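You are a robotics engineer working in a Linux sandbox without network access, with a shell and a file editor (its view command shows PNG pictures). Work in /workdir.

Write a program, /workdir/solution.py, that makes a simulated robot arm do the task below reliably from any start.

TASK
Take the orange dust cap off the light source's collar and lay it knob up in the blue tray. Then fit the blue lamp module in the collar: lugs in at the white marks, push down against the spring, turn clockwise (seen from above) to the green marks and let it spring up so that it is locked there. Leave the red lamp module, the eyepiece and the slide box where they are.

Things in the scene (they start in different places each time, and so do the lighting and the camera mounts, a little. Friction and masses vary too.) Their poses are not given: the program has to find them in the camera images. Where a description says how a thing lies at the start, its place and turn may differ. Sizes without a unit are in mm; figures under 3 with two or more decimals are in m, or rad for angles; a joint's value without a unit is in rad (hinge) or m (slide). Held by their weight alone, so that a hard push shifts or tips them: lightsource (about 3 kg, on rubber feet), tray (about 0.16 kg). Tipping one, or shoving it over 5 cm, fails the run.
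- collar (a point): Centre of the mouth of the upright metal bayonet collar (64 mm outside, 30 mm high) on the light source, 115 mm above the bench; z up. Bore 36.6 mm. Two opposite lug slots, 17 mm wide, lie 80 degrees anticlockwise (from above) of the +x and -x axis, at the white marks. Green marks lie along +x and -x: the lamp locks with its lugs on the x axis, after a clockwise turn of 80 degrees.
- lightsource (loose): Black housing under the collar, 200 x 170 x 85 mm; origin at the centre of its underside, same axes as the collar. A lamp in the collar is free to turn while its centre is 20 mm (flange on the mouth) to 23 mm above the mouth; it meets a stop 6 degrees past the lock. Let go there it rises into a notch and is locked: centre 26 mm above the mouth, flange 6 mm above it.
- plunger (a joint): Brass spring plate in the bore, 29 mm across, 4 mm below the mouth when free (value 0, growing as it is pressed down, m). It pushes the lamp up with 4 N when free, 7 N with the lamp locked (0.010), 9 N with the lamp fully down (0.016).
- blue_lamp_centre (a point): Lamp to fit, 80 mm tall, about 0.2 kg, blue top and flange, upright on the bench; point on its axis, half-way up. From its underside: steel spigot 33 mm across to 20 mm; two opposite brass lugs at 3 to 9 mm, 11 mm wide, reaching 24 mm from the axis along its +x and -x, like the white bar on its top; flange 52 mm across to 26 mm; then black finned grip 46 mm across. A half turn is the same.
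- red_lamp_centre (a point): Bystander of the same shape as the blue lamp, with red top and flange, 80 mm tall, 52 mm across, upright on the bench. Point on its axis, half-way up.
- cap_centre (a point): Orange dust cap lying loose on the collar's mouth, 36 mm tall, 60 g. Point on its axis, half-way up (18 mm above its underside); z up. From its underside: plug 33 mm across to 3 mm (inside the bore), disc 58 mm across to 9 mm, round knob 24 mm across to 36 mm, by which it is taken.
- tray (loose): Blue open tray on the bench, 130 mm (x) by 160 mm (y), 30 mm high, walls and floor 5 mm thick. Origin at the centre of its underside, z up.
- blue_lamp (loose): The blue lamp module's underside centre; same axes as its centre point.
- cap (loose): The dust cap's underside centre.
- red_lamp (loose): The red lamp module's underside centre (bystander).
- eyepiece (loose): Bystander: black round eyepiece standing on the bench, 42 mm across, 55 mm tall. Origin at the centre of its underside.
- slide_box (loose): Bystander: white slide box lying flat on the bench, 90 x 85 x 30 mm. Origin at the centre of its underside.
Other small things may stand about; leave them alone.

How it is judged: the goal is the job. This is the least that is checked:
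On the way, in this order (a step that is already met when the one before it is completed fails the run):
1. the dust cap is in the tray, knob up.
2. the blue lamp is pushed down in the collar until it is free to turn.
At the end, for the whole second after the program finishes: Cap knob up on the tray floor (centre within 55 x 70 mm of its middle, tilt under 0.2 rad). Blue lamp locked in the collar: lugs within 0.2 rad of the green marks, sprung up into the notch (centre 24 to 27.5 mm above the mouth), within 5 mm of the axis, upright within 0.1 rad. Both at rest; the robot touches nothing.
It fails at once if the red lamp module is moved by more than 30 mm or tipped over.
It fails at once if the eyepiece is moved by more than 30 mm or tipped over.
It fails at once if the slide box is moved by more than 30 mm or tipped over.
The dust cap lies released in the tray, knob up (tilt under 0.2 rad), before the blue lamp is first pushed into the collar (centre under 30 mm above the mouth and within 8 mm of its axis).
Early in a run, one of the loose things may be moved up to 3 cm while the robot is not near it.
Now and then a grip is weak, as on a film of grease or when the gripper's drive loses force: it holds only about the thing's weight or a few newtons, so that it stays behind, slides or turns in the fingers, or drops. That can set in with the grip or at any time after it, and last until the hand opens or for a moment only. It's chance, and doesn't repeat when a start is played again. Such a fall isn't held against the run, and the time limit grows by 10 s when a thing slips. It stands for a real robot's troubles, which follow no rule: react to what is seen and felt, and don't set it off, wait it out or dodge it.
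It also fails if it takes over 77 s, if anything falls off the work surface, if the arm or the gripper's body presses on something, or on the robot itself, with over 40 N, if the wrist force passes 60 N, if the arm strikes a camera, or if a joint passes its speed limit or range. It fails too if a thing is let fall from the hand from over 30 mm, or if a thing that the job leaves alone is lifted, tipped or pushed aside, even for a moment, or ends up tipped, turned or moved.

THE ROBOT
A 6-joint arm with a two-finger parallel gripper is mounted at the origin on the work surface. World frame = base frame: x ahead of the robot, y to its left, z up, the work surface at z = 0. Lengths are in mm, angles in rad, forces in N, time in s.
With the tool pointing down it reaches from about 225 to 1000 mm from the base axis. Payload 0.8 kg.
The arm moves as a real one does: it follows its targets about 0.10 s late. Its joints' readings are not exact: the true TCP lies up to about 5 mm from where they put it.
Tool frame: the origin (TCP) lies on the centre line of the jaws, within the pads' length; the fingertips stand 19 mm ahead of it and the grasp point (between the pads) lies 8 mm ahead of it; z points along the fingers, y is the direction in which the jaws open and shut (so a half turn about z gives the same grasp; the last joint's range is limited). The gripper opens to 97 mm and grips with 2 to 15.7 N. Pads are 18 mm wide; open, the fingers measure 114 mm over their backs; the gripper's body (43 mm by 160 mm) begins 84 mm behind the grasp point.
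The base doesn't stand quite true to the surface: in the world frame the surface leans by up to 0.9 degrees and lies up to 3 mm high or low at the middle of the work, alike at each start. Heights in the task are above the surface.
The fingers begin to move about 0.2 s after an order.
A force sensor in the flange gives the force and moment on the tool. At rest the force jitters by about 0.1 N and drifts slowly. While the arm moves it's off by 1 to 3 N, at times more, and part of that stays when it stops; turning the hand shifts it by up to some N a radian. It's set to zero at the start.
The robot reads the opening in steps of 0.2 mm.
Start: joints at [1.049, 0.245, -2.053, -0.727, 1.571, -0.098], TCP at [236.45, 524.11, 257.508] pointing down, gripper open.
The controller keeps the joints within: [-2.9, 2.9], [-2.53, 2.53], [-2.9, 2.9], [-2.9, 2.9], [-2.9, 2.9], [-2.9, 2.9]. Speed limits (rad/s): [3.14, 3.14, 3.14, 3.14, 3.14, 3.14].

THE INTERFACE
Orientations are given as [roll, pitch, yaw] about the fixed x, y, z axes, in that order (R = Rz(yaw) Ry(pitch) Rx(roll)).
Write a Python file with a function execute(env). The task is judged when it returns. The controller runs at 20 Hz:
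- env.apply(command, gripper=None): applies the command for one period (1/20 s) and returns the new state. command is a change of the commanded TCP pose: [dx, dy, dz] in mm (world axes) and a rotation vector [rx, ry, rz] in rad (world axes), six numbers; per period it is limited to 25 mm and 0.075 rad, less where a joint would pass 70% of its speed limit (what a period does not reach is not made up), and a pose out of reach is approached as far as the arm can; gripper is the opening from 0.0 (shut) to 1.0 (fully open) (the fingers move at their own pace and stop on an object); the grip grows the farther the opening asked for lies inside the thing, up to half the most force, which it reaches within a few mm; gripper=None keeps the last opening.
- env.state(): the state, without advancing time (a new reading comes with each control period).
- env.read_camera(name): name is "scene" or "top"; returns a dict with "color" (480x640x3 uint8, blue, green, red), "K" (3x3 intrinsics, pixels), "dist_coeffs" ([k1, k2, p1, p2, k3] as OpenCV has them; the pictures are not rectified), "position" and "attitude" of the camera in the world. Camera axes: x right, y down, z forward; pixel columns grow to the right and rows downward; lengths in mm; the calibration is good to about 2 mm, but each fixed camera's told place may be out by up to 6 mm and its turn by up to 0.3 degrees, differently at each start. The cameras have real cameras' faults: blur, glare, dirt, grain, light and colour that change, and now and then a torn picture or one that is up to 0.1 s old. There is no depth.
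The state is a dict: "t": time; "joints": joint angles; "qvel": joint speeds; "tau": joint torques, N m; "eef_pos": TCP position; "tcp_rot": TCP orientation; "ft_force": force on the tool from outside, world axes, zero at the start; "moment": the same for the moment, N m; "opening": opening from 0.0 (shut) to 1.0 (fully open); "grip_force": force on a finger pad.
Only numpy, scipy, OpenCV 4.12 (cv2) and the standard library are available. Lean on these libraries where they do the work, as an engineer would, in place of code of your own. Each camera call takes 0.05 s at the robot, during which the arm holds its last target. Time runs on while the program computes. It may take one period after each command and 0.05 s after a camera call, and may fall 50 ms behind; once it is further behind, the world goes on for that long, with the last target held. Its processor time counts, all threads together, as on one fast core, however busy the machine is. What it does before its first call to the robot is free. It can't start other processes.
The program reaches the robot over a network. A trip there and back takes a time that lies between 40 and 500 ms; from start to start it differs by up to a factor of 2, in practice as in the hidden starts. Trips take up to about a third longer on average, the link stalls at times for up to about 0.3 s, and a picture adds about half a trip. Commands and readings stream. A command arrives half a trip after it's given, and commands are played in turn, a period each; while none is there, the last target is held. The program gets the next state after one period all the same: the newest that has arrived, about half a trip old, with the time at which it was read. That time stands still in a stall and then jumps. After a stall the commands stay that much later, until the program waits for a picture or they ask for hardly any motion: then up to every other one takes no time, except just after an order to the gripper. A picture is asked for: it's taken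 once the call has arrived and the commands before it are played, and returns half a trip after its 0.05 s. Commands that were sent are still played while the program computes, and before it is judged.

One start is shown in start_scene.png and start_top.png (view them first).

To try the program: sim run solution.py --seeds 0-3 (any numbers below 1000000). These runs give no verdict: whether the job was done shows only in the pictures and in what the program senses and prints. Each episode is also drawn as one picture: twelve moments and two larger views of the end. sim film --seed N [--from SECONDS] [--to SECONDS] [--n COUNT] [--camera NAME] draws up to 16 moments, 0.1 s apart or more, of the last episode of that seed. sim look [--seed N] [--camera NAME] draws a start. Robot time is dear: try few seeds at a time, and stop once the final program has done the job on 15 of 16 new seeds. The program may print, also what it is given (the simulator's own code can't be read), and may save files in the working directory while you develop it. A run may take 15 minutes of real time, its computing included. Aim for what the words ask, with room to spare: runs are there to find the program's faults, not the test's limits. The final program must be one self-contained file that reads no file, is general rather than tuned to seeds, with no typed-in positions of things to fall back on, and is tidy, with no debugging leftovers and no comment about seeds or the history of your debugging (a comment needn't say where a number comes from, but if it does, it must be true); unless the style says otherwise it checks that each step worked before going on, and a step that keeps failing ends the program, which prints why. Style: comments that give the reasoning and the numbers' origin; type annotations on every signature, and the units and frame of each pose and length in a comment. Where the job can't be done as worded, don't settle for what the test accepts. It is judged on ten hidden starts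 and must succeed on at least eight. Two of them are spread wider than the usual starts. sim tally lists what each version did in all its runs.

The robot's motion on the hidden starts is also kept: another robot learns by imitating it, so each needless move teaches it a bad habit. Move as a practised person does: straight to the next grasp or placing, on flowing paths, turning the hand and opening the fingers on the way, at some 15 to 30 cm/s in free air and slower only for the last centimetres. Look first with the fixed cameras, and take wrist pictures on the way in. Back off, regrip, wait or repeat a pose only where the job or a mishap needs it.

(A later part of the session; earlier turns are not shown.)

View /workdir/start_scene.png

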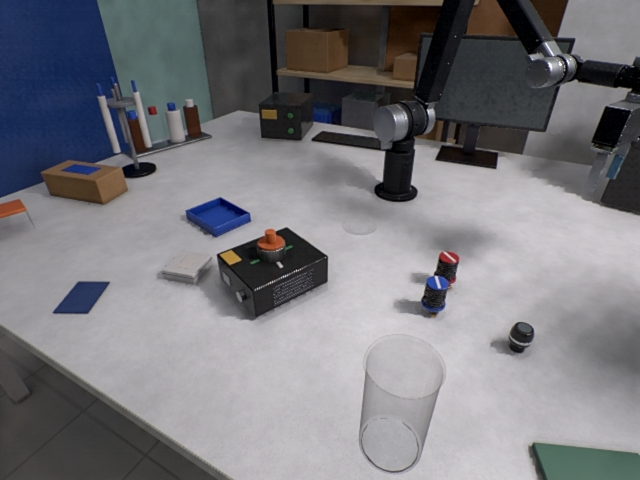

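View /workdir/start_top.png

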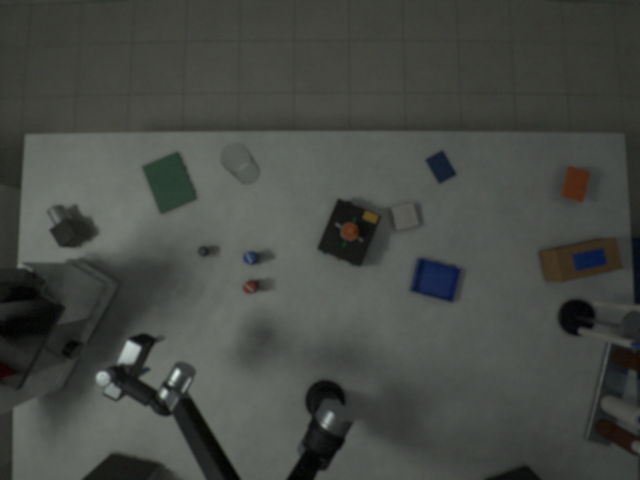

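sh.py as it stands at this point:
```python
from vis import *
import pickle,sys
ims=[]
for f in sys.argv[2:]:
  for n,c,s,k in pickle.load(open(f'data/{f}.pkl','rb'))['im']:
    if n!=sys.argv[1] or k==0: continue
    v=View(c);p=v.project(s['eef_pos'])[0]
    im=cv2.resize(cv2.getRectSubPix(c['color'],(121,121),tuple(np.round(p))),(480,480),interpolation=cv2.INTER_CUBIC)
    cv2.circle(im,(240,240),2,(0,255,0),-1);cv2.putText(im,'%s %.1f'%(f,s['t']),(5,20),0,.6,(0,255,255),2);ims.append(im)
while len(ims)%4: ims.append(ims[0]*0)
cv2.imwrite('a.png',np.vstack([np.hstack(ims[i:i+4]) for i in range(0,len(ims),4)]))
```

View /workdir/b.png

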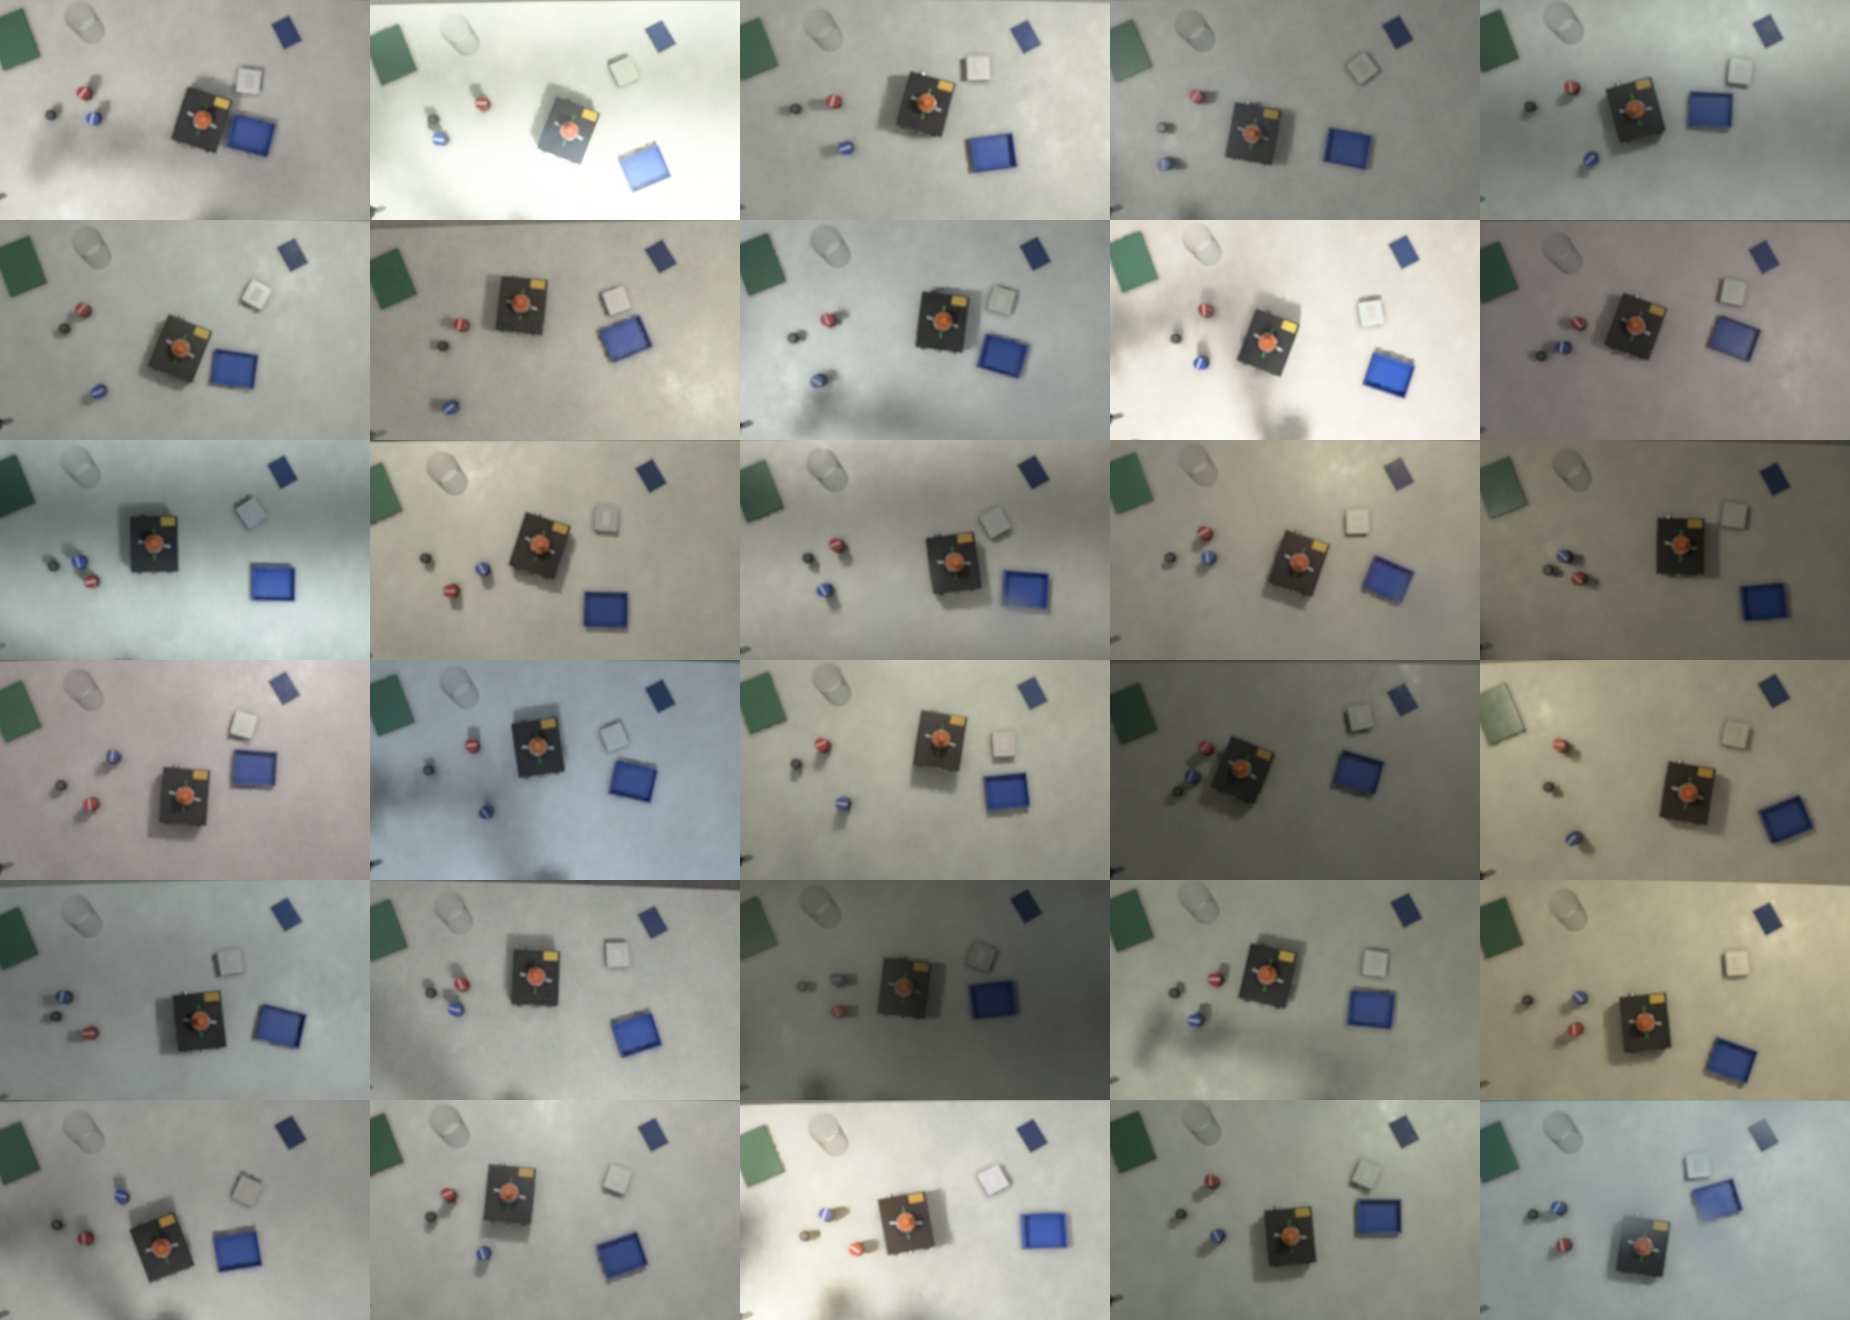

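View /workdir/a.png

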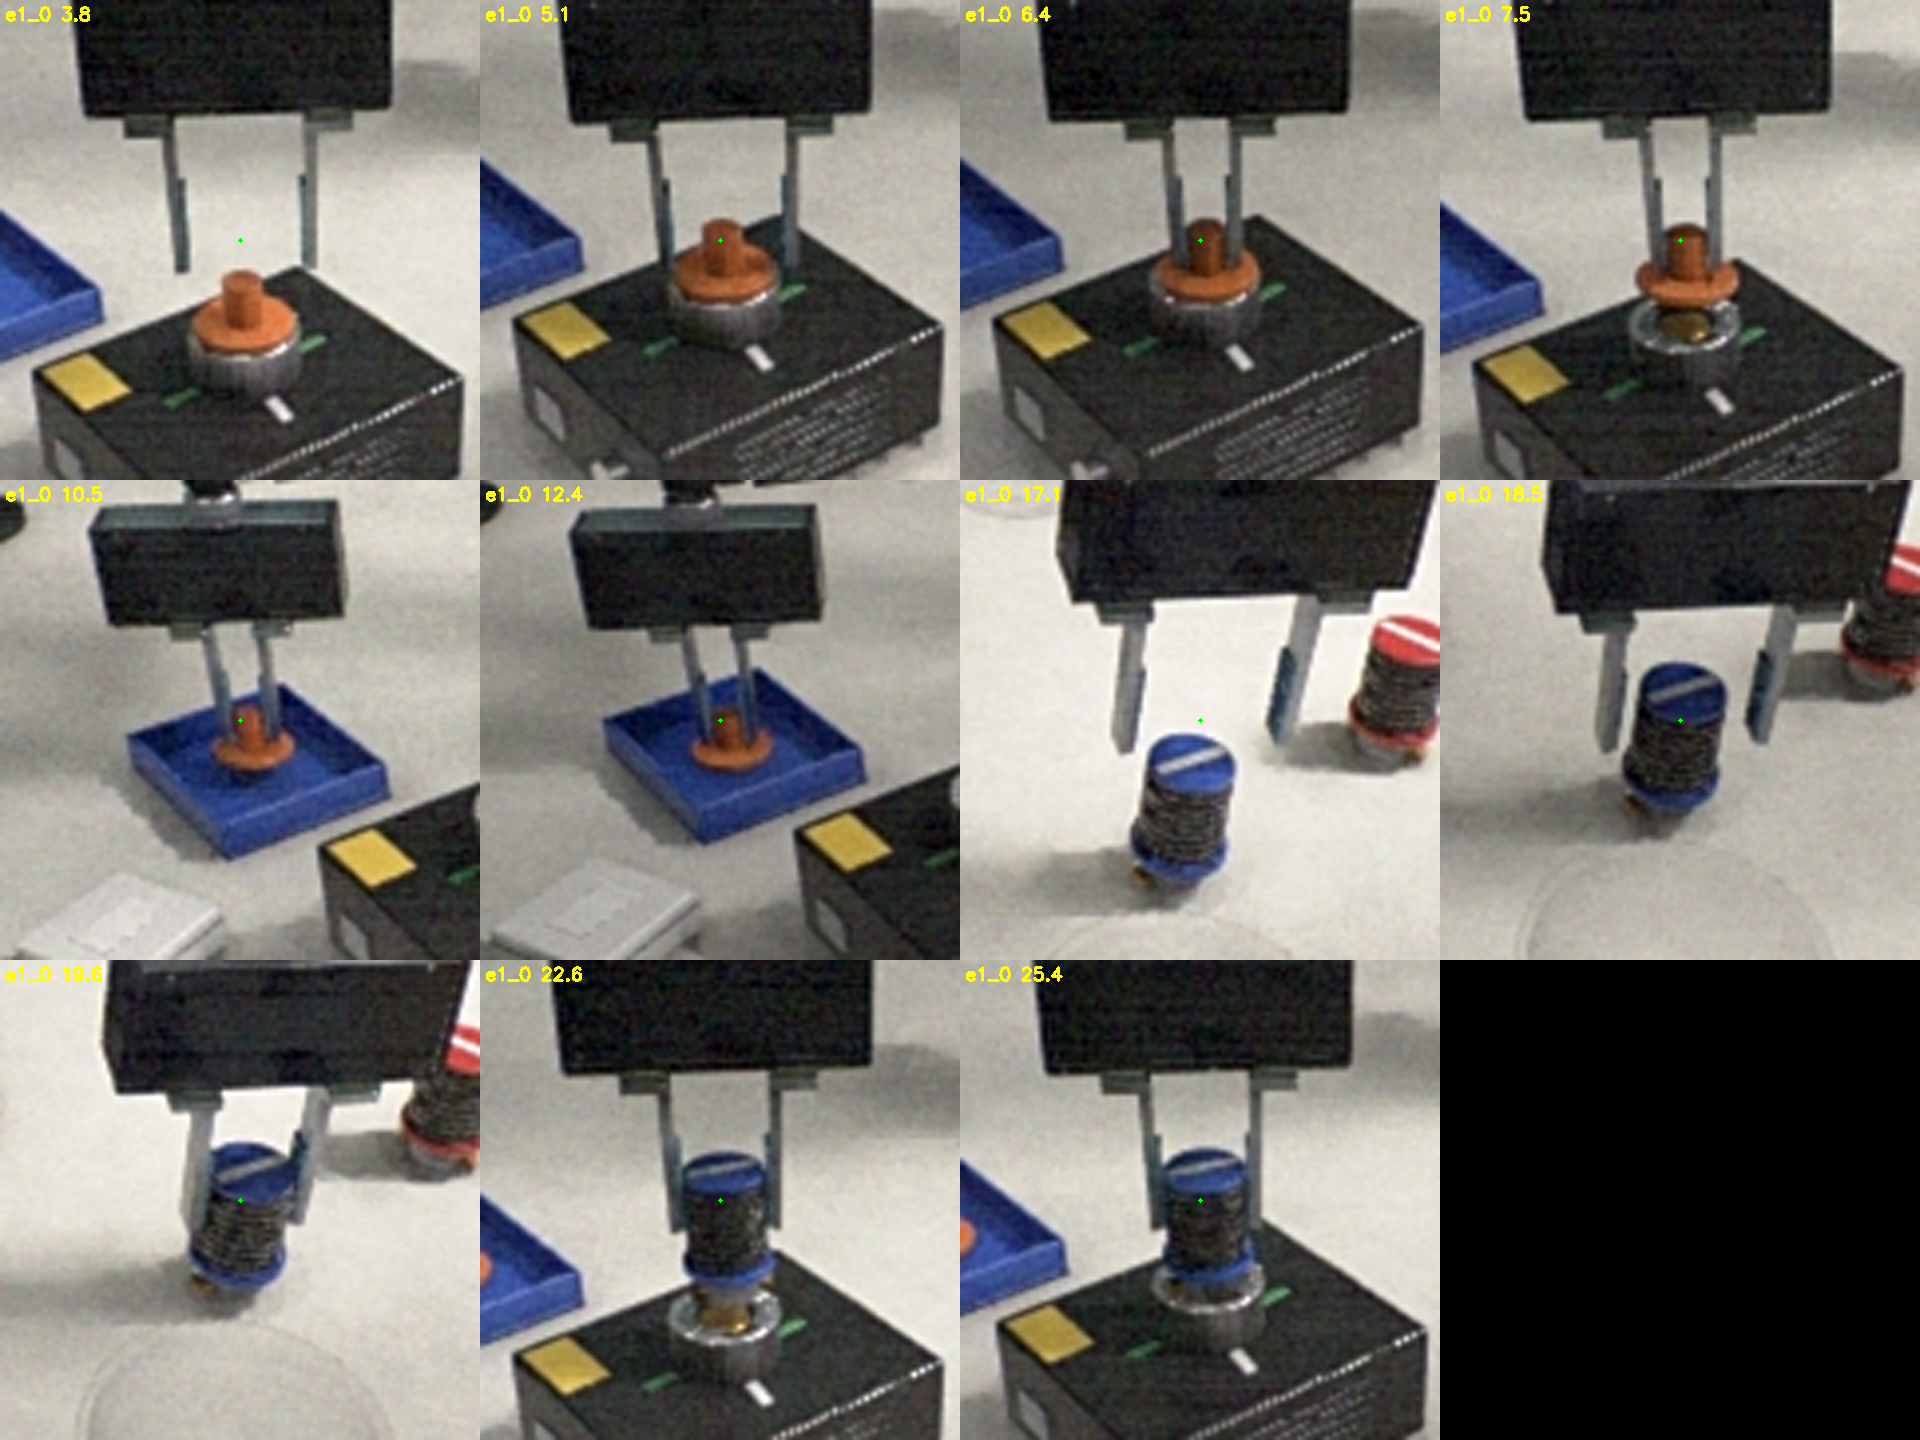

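```bash
cd /workdir; cat > p1.py <<'E'
"""Take the dust cap off a light source, lay it in the tray and lock the blue lamp in the collar.

Units are mm, rad, N and s. Positions are in the world (base) frame unless a comment says
otherwise. A Pose is [x, y, z, yaw]: for a thing the centre of its underside and the turn of its
x axis, for the hand (which points down) the TCP and the turn of the tool's x axis.

The cameras' told poses and the arm's readings are each out by several mm, while the spigot has
only 1.8 mm of play. So every fine position is a difference within one picture, in which those
errors cancel: hand against thing before a grasp, held lamp against housing before it goes in.
"""

from __future__ import annotations

from dataclasses import dataclass, field
from typing import Any, Callable, Iterable, Sequence

import cv2
import numpy as np
from scipy.optimize import least_squares
from scipy.spatial.transform import Rotation
from scipy.special import ndtr

cv2.setNumThreads(1)  # the time of all threads is counted

Array = np.ndarray
Pose = np.ndarray

# Sizes from the task, mm and rad.
HOUSING_TOP = 85.0  # above the bench
MOUTH = 115.0  # above the bench
SLOT_ANGLE = np.radians(80)  # from the housing's x axis, anticlockwise
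CAP_PLUG = 3.0
CAP_HEIGHT = 36.0
KNOB_WIDTH = 24.0
LAMP_HEIGHT = 80.0
LAMP_WIDTH = 46.0
SPIGOT = 20.0  # depth of the lamp's underside in the bore, fully down
LOCKED = 14.0  # the same, sprung up into the notch
TRAY_FLOOR = 5.0
TRAY_HEIGHT = 30.0
FINGERTIP = 19.0  # below the TCP
FULL_OPENING = 97.0
PERIOD = 0.05  # s


class Failure(Exception):
    """A step that cannot be done; the text says why."""


def up(height: float) -> Pose:
    """Change of pose that raises by height (mm)."""
    return np.array([0.0, 0.0, height, 0.0])


def at_height(pose: Pose, z: float) -> Pose:
    """The pose moved to world height z (mm)."""
    return np.array([pose[0], pose[1], z, pose[3]])


def half_turns_off(angle: float) -> float:
    """The angle (rad) brought within a quarter turn of zero: lamp and jaws repeat after pi."""
    return (angle + np.pi / 2) % np.pi - np.pi / 2


def about_z(angle: float) -> Array:
    """Rotation matrix for angle (rad) about z."""
    c, s = np.cos(angle), np.sin(angle)
    return np.array([[c, -s, 0.0], [s, c, 0.0], [0.0, 0.0, 1.0]])


def apart(a: Array, b: Array) -> float:
    """Level distance (mm) between two world points or poses."""
    return float(np.hypot(a[0] - b[0], a[1] - b[1]))


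# ---------------------------------------------------------------------------------------------
# What things look like. Pictures are BGR, scaled so that the bench is 1 in every channel.


def orangeness(image: Array) -> Array:
    """High on the cap, low on the yellow label, zero on anything grey."""
    return np.maximum(image[..., 2] - image[..., 1], 0)


def blueness(image: Array) -> Array:
    """High on the tray and the blue lamp, zero on anything grey."""
    return np.maximum(image[..., 0] - (image[..., 1] + image[..., 2]) / 2, 0)


def brightness(image: Array) -> Array:
    """The green channel, in which white, yellow and green marks all stand out from black."""
    return image[..., 1]


def cylinder(radius: float, low: float, high: float) -> Array:
    """Rim points (mm, own frame) of a cylinder on the z axis; a disc if low equals high."""
    angles = np.linspace(0, 2 * np.pi, 24, endpoint=False)
    return np.array([[radius * np.cos(a), radius * np.sin(a), z]
                     for z in {low, high} for a in angles])


def box(xs: Sequence[float], ys: Sequence[float], zs: Sequence[float], yaw: float = 0.0) -> Array:
    """Corners (mm, own frame) of a box between the given bounds, turned by yaw (rad) about z."""
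    return np.array([[x, y, z] for x in xs for y in ys for z in zs], float) @ about_z(yaw).T


@dataclass
class Model:
    """A thing as convex pieces (points in mm, own frame), each list painted back to front.

    Sizes that the task does not give (marks, label, bar, hand) were read off camera pictures.
    """

    channel: Callable[[Array], Array]  # the picture as the search sees it
    sketch: list[tuple[Array, float]]  # pieces with their rough tone in that channel
    faces: list[Array]  # pieces of one colour each, for the fine fit
    blinds: list[Array] = field(default_factory=list)  # pieces that the fine fit must ignore


CAP = Model(
    orangeness,
    sketch=[(cylinder(29, 3, 9), 1.0), (cylinder(12, 9, 36), 1.0)],
    faces=[cylinder(29, 3, 9), cylinder(29, 9, 9), cylinder(12, 9, 36), cylinder(12, 36, 36)],
)

FLANGE, FINS, LID = cylinder(26, 20, 26), cylinder(23, 26, 77), cylinder(23, 77, 80)
BAR = box((-21, 21), (-4, 4), (80.5,))
LAMP = Model(
    blueness,
    sketch=[(FLANGE, 0.5), (FINS, 0.0), (LID, 1.0), (BAR, 0.0)],
    faces=[FLANGE, FINS, LID, cylinder(23, 80, 80), BAR],
)

WHITE_MARKS = [box((36, 58), (-4, 4), (85.5,), SLOT_ANGLE + turn) for turn in (0, np.pi)]
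GREEN_MARKS = [box((36, 58), (-4, 4), (85.5,), turn) for turn in (0, np.pi)]
LABEL = box((68, 96), (-78, -30), (85.5,))
HOUSING = Model(
    brightness,
    sketch=[(box((-100, 100), (-85, 85), (3, 85)), -0.4), (LABEL, 0.4),
            *[(mark, 0.6) for mark in WHITE_MARKS], *[(mark, 0.0) for mark in GREEN_MARKS],
            (cylinder(32, 85, 115), -0.3)],
    faces=[LABEL, *WHITE_MARKS, *GREEN_MARKS],
    blinds=[cylinder(32, 85, 200)],  # the collar and whatever is on it
)

TRAY = Model(blueness, sketch=[(box((-65, 65), (-80, 80), (0, 30)), 1.0)], faces=[])

# The hand's own frame here: origin at the TCP, x as the tool's, z up. Its black body is sighted;
# the wrist above it and the fingers' slides below it are left out.
BODY = box((-21.5, 21.5), (-80, 80), (76, 150))
HAND = Model(
    brightness,
    sketch=[(BODY, -1.0)],
    faces=[BODY],
    blinds=[box((-25, 25), (-85, 85), (145, 200)),
            *[box((-12, 12), (30, 62), (66, 76), turn) for turn in (0, np.pi)]],
)


def held_lamp(hand_yaw: float) -> Model:
    """The lamp with a finger on each side; hand_yaw (rad) is the hand's turn in its frame."""
    fingers = [box((-9, 9), (24, 32), (30, 130), hand_yaw + turn) for turn in (0, np.pi)]
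    return Model(LAMP.channel, LAMP.sketch, LAMP.faces, fingers)


class View:
    """One picture with its camera's geometry."""

    def __init__(self, shot: dict[str, Any], blur: float) -> None:
        """shot is what read_camera returns; blur is the lens's sigma in pixels."""
        self.blur = blur
        self.matrix = np.array(shot["K"], float)
        self.distortion = np.array(shot["dist_coeffs"], float)
        self.position = np.array(shot["position"], float)  # mm, world
        self.rotation = Rotation.from_euler("xyz", shot["attitude"]).as_matrix()
        # The grey bench fills the middle of both pictures and serves as the white reference.
        bench = np.median(shot["color"][160:360:4, 160:480:4], axis=(0, 1))
        self.image = shot["color"] / np.maximum(bench, 1).astype(np.float32)

    def project(self, points: Array) -> Array:
        """Pixels of world points (mm)."""
        local = (np.reshape(points, (-1, 3)) - self.position) @ self.rotation
        zero = np.zeros(3)
        return cv2.projectPoints(local, zero, zero, self.matrix, self.distortion)[0][:, 0]

    def on_level(self, pixels: Array, z: float) -> Array:
        """World points (mm) at height z that the pixels show."""
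        flat = cv2.undistortPoints(np.array(pixels, float).reshape(-1, 1, 2),
                                   self.matrix, self.distortion)
        rays = cv2.convertPointsToHomogeneous(flat)[:, 0] @ self.rotation.T
        return self.position + rays * (z - self.position[2]) / rays[:, 2:]

    def bearing(self, point: Array) -> float:
        """Direction (rad, about world z) from a world point to the camera."""
        return float(np.arctan2(self.position[1] - point[1], self.position[0] - point[0]))

    def outline(self, piece: Array, pose: Pose) -> Array:
        """Convex outline (pixels) of a model's piece when the model is at pose."""
        pixels = self.project(piece @ about_z(pose[3]).T + pose[:3])
        return pixels[cv2.convexHull(pixels.astype(np.float32), returnPoints=False)[:, 0]]

    def window(self, corner: Array, size: Array) -> Array:
        """Part of the picture; corner and size are whole pixels (column, row)."""
        shift = np.float32([[1, 0, -corner[0]], [0, 1, -corner[1]]])
        return cv2.warpAffine(self.image, shift, tuple(size), flags=cv2.INTER_NEAREST,
                              borderMode=cv2.BORDER_REPLICATE)

    def search(self, model: Model, guess: Pose, reach: float,
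               turns: Iterable[float] = (0.0,)) -> tuple[Pose, float]:
        """Best pose at the guess's height, within reach (mm) and turns (rad), and its score.

        The score is a correlation, 1 at best. Sketch and picture are high-passed first, so
        that edges count and shadows and glare do not.
        """
        def edges(image: Array) -> Array:
            return cv2.GaussianBlur(image, (0, 0), 0.7) - cv2.GaussianBlur(image, (0, 0), 3.0)

        poses = [guess + [0, 0, 0, turn] for turn in turns]
        drawings = [[self.outline(piece, pose) for piece, _ in model.sketch] for pose in poses]
        extent = np.vstack([outline for drawing in drawings for outline in drawing])
        corner = np.floor(extent.min(axis=0)).astype(int) - 4
        size = np.ceil(extent.max(axis=0)).astype(int) + 5 - corner
        margin = int(reach * self.matrix[0, 0] / np.linalg.norm(guess[:3] - self.position)) + 1
        picture = edges(model.channel(self.window(corner - margin, size + 2 * margin)))
        best, best_score = guess, -1.0
        for pose, drawing in zip(poses, drawings):
            canvas = np.zeros(3 * size[::-1], np.float32)  # three times as fine, for soft edges
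            for outline, (_, tone) in zip(drawing, model.sketch):
                cv2.fillConvexPoly(canvas, np.int32(np.round(3 * (outline - corner) + 1)), tone)
            canvas = cv2.resize(canvas, tuple(size), interpolation=cv2.INTER_AREA)
            sketch = edges(cv2.GaussianBlur(canvas, (0, 0), self.blur))
            scores = cv2.matchTemplate(picture, sketch, cv2.TM_CCOEFF_NORMED)
            _, score, _, place = cv2.minMaxLoc(scores)
            if score > best_score:
                origin = self.on_level(self.project(pose[:3]) + place - margin, pose[2])[0]
                best, best_score = np.append(origin, pose[3]), score
        return best, best_score

    def refine(self, model: Model, pose: Pose, turnable: bool = True) -> Pose:
        """The pose, at the same height, fitted to a fraction of a pixel.

        The faces are painted over a background that is filled in from around them. Their
        colours are solved for at every step, so nothing is assumed about the light.
        """
        def depth_inside(piece: Array, where: Pose, pixels: Array) -> Array:
            outline = self.outline(piece, where)
            inward = (np.roll(outline, -1, axis=0) - outline)[:, ::-1] * [-1, 1]
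            inward /= np.linalg.norm(inward, axis=1, keepdims=True)
            return (inward @ pixels.T - (inward * outline).sum(axis=1)[:, None]).min(axis=0)

        extent = np.vstack([self.outline(face, pose) for face in model.faces])
        corner = np.floor(extent.min(axis=0)).astype(int) - 7
        size = np.ceil(extent.max(axis=0)).astype(int) + 8 - corner
        picture = self.window(corner, size)
        grid = np.indices(size[::-1])[::-1].reshape(2, -1).T + corner.astype(float)
        depth = np.max([depth_inside(face, pose, grid) for face in model.faces], axis=0)
        clear = np.ones(len(grid), bool)
        for blind in model.blinds:
            clear &= depth_inside(blind, pose, grid) < -1.0
        near = depth > -(1.5 + 1.5 * self.blur)
        outside = (clear & ~near).reshape(size[::-1]).astype(np.float32)
        ground = (cv2.GaussianBlur(picture * outside[..., None], (0, 0), 2.5)
                  / (cv2.GaussianBlur(outside, (0, 0), 2.5)[..., None] + 1e-12))
        used = clear & near
        grid, seen, ground = grid[used], picture.reshape(-1, 3)[used], ground.reshape(-1, 3)[used]
        axes = np.eye(4)[[0, 1, 3] if turnable else [0, 1]] * [1, 1, 1, 0.02]

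        def mismatch(change: Array) -> Array:
            bare, shares = np.ones(len(grid)), []
            for face in reversed(model.faces):
                cover = ndtr(depth_inside(face, pose + change @ axes, grid) / self.blur)
                shares.append(bare * cover)
                bare = bare * (1 - cover)
            share, rest = np.array(shares), seen - bare[:, None] * ground
            colours = np.linalg.solve(share @ share.T + 0.01 * np.eye(len(share)), share @ rest)
            return (rest - share.T @ colours).ravel()

        fit = least_squares(mismatch, np.zeros(len(axes)), loss="soft_l1", f_scale=0.1,
                            ftol=1e-3, max_nfev=10)
        return pose + fit.x @ axes

    def blobs(self, model: Model, z: float, widths: tuple[float, float]) -> list[Pose]:
        """Patches of the model's colour as poses at height z (mm), x along the shorter side.

        widths bounds the longer side (mm); two thresholds serve both pale and deep colours.
        """
        channel = cv2.morphologyEx(cv2.GaussianBlur(model.channel(self.image), (0, 0), 1.0),
                                   cv2.MORPH_CLOSE, np.ones((5, 5)))  # closes the lamp's bar
        found: list[Pose] = []
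        for threshold in (0.1, 0.25):
            mask = (channel > threshold).astype(np.uint8)
            for contour in cv2.findContours(mask, cv2.RETR_LIST, cv2.CHAIN_APPROX_SIMPLE)[0]:
                rim = self.on_level(contour, z)[:, :2].astype(np.float32)
                (x, y), (a, b), degrees = cv2.minAreaRect(rim)
                pose = np.array([x, y, z, np.radians(degrees + 90 * (a > b))])
                reachable = x > 0 and 225 < np.hypot(x, y) < 950
                if (reachable and widths[0] < max(a, b) < widths[1]
                        and all(apart(pose, other) > 10 for other in found)):
                    found.append(pose)
        return found
E
cat > t2.py <<'E'
from p1 import *
import pickle,time,sys
np.set_printoptions(precision=3,suppress=True,linewidth=200)
ims=[]
def show(v,m,p,r=30):
    O=[v.outline(f,p) for f in m.faces];e=np.vstack(O);c=((e.min(0)+e.max(0))/2).astype(int)-r;Z=480//(2*r)
    im=cv2.resize(np.clip(v.window(c,np.array([2*r,2*r]))*200,0,255).astype(np.uint8),(480,480),interpolation=cv2.INTER_CUBIC)
    cv2.polylines(im,[np.int32((o-c+.5)*Z) for o in O],True,(0,255,0));cv2.polylines(im,[np.int32((v.outline(b,p)-c+.5)*Z) for b in m.blinds],True,(0,0,255));ims.append(im)
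def loc(n,v,m,g,reach,turns=(0.,),tn=True,r=0):
    t=time.time();p,s=v.search(m,g,reach,turns);t1=time.time();q=v.refine(m,p,tn);print(n,q,round(s,2),q-p,'%.0f %.0f ms'%((t1-t)*1e3,(time.time()-t1)*1e3))
    if r: show(v,m,q,r)
    return q
if __name__=='__main__':
  for f in ['e1_0','e1_1','s2','s3']:
    I=pickle.load(open(f'data/{f}.pkl','rb'))['im'];print(f)
    S,T=View(I[0][1],.6),View(I[1][1],1.2)
    c=max((T.search(CAP,b-up(9),15) for b in T.blobs(CAP,121,(45,110))),key=lambda m:m[1])[0]
    l=max((T.search(LAMP,b-up(80),15,np.arange(0,np.pi,.26)) for b in T.blobs(LAMP,80,(30,90))),key=lambda m:m[1])[0]
    for v in (T,S):
        loc(' cap',v,CAP,c,25,tn=False)
        h=loc(' hou',v,HOUSING,at_height(c,0),20,np.radians(np.arange(-180,180,8)),r=40)
        loc(' lam',v,LAMP,l,25,np.arange(-1.5,1.5,.26),r=24)
    if len(I)>6:
        for k in range(2,len(I),2):
            v=View(I[k][1],.6);s=I[k+1][2];g=np.append(s['eef_pos'],s['tcp_rot'][2])
            print('     hand err',loc(' hand',v,HAND,g,20,tn=False,r=60*(k in(2,14)))-g)
        v=View(I[-4][1],.6);loc(' hou',v,HOUSING,h,40,r=40);loc(' held',v,held_lamp(g[3]-l[3]),np.array([*h[:2],127.5,l[3]]),20,r=24)
  cv2.imwrite('a.png',np.vstack([np.hstack(ims[i:i+4]) for i in range(0,16,4)]))
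E
OMP_NUM_THREADS=1 python3 t2.py
```

View /workdir/a.png

```text
e1_0
 cap [594.985 -69.842 112.      1.562] 0.96 [-2.331  2.175  0.     0.   ] 1 12 ms
 hou [594.971 -67.674   0.     -0.39 ] 0.71 [ 1.383  4.306  0.    -0.068] 41 15 ms
 lam [609.004 227.406   0.      2.499] 0.93 [ 0.937 -2.184  0.     0.084] 6 13 ms
 cap [580.721 -78.925 112.      1.562] 0.86 [2.634 3.013 0.    0.   ] 1 9 ms
 hou [580.947 -78.156   0.     -0.375] 0.42 [-0.48  -1.655  0.    -0.053] 52 18 ms
 lam [592.548 223.092   0.      2.486] 0.84 [ 1.823 -0.442  0.     0.071] 7 15 ms
 hand [574.797 -82.681 181.173   0.603] 0.57 [-5.201 -4.577  0.     0.   ] 1 7 ms
     hand err [-17.936 -10.336   0.      0.   ]
 hand [575.128 -81.919 148.484   0.603] 0.54 [-4.973 -4.193  0.     0.   ] 1 7 ms
     hand err [-17.34   -9.631   0.      0.   ]
 hand [575.067 -82.813 148.986   0.602] 0.57 [-5.461 -3.991  0.     0.   ] 1 6 ms
     hand err [-17.828  -9.448   0.      0.   ]
 hand [576.06  -81.747 175.127   0.601] 0.61 [-3.341 -2.839  0.     0.   ] 1 7 ms
     hand err [-16.022  -8.552  -0.      0.   ]
 hand [ 493.64  -388.179   55.835    0.603] 0.59 [-6.153 -6.405  0.     0.   ] 1 5 ms
     hand err [-16.644 -12.083  -0.      0.   ]
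 hand [ 494.203 -387.791   41.42     0.603] 0.61 [-4.648 -7.74   0.     0.   ] 1 6 ms
     hand err [-16.522 -10.803   0.      0.   ]
 hand [583.677 222.456 115.968   0.602] 0.5 [-3.676 -0.549  0.     0.   ] 1 8 ms
     hand err [-20.184  -3.924   0.      0.   ]
 hand [584.625 223.212  68.573   0.603] 0.47 [-5.758 -1.443  0.     0.   ] 1 10 ms
     hand err [-18.792  -3.695  -0.      0.   ]
 hand [584.364 223.303  68.591   0.603] 0.44 [-6.006 -1.506  0.     0.   ] 1 8 ms
     hand err [-19.039  -3.757   0.      0.   ]
 hand [575.164 -81.989 196.322   0.603] 0.48 [-0.54 -1.25  0.    0.  ] 1 5 ms
     hand err [-17.491  -9.821   0.      0.   ]
 hand [576.938 -83.094 178.853   0.602] 0.57 [-6.1   -4.047  0.     0.   ] 1 6 ms
     hand err [-18.74   -9.783  -0.      0.   ]
 hou [580.379 -79.224   0.     -0.377] 0.52 [-0.568 -1.068  0.    -0.002] 2 8 ms
 held [580.038 -76.453 127.5     2.647] 0.69 [ 0.268 -0.279  0.     0.032] 1 8 ms
e1_1
 cap [593.112 163.536 112.      2.34 ] 0.95 [-2.274 -0.194  0.     0.   ] 1 8 ms
 hou [589.704 163.315   0.      0.39 ] 0.69 [-5.681 -0.415  0.     0.075] 39 14 ms
 lam [499.665 340.896   0.      4.039] 0.94 [2.056 2.784 0.    0.076] 5 15 ms
 cap [606.412 155.109 112.      2.34 ] 0.82 [2.078 0.805 0.    0.   ] 1 7 ms
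 hou [603.206 156.455   0.      0.377] 0.5 [-3.251  0.014  0.     0.062] 60 16 ms
 lam [504.848 330.973   0.      4.053] 0.86 [-0.276  0.159  0.     0.09 ] 7 15 ms
 hand [600.371 158.961 181.031   0.278] 0.45 [-1.601 -1.044  0.     0.   ] 1 7 ms
     hand err [1.922 0.188 0.    0.   ]
 hand [599.395 158.804 148.481   0.278] 0.48 [-2.246 -1.133  0.     0.   ] 1 7 ms
     hand err [1.148 0.068 0.    0.   ]
 hand [600.097 156.184 148.842   0.275] 0.47 [-1.861 -1.844  0.     0.   ] 1 9 ms
     hand err [0.606 1.089 0.    0.   ]
 hand [600.512 157.54  175.424   0.278] 0.45 [-2.106 -0.463  0.     0.   ] 1 6 ms
     hand err [ 2.307 -0.918  0.     0.   ]
 hand [ 483.064 -339.023   56.247    0.278] 0.58 [-6.283 -5.108  0.     0.   ] 1 5 ms
     hand err [ 3.202  2.62  -0.     0.   ]
 hand [ 482.801 -339.117   39.991    0.278] 0.56 [-5.353 -7.067  0.     0.   ] 1 5 ms
     hand err [ 2.662  2.968 -0.     0.   ]
 hand [500.043 335.353 116.108   0.278] 0.45 [-0.856 -0.66   0.     0.   ] 1 4 ms
     hand err [-0.856 -0.66   0.     0.   ]
 hand [498.465 335.638  68.582   0.278] 0.43 [-2.12  -0.324  0.     0.   ] 1 6 ms
     hand err [-2.12  -0.324  0.     0.   ]
 hand [498.183 335.671  68.594   0.278] 0.42 [-2.375 -0.383  0.     0.   ] 1 6 ms
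     hand err [-2.375 -0.383 -0.     0.   ]
 hand [600.475 159.454 196.194   0.279] 0.4 [-1.726 -0.992  0.     0.   ] 1 6 ms
     hand err [ 1.866  0.255 -0.     0.   ]
 hand [602.248 159.014 180.786   0.278] 0.44 [-2.457 -1.22   0.     0.   ] 1 9 ms
     hand err [1.043 0.007 0.    0.   ]
 hou [602.988 156.939   0.      0.38 ] 0.54 [-1.221  2.39   0.     0.003] 2 14 ms
 held [605.662 162.414 127.5     3.957] 0.84 [ 4.327  2.472  0.    -0.206] 1 19 ms
s2
 cap [588.776 -43.955 112.      1.585] 0.94 [-0.235  2.695  0.     0.   ] 1 7 ms
 hou [588.77  -44.201   0.     -0.317] 0.72 [-0.241  2.45   0.    -0.017] 39 10 ms
 lam [625.181 337.788   0.     -0.022] 0.91 [ 0.239  1.631  0.    -0.098] 6 13 ms
 cap [590.565 -37.902 112.      1.585] 0.89 [4.83  2.644 0.    0.   ] 1 12 ms
 hou [585.548 -39.009   0.     -0.323] 0.44 [ 0.059  1.135  0.    -0.024] 51 8 ms
 lam [620.863 339.274   0.      0.005] 0.85 [ 4.269 -1.002  0.    -0.071] 8 26 ms
s3
 cap [563.355 -81.826 112.      0.023] 0.95 [1.51  1.678 0.    0.   ] 1 6 ms
 hou [561.375 -83.156   0.      0.065] 0.71 [-0.47   0.348  0.    -0.028] 39 9 ms
 lam [602.121 344.614   0.      5.737] 0.9 [-0.678  1.031  0.     0.112] 6 13 ms
 cap [566.086 -76.815 112.      0.023] 0.91 [5.385 4.602 0.    0.   ] 1 11 ms
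 hou [562.132 -78.947   0.      0.076] 0.64 [-0.94  -2.107  0.    -0.017] 49 13 ms
 lam [603.426 347.203   0.      5.73 ] 0.85 [ 3.538 -1.808  0.    -0.155] 8 20 ms
```

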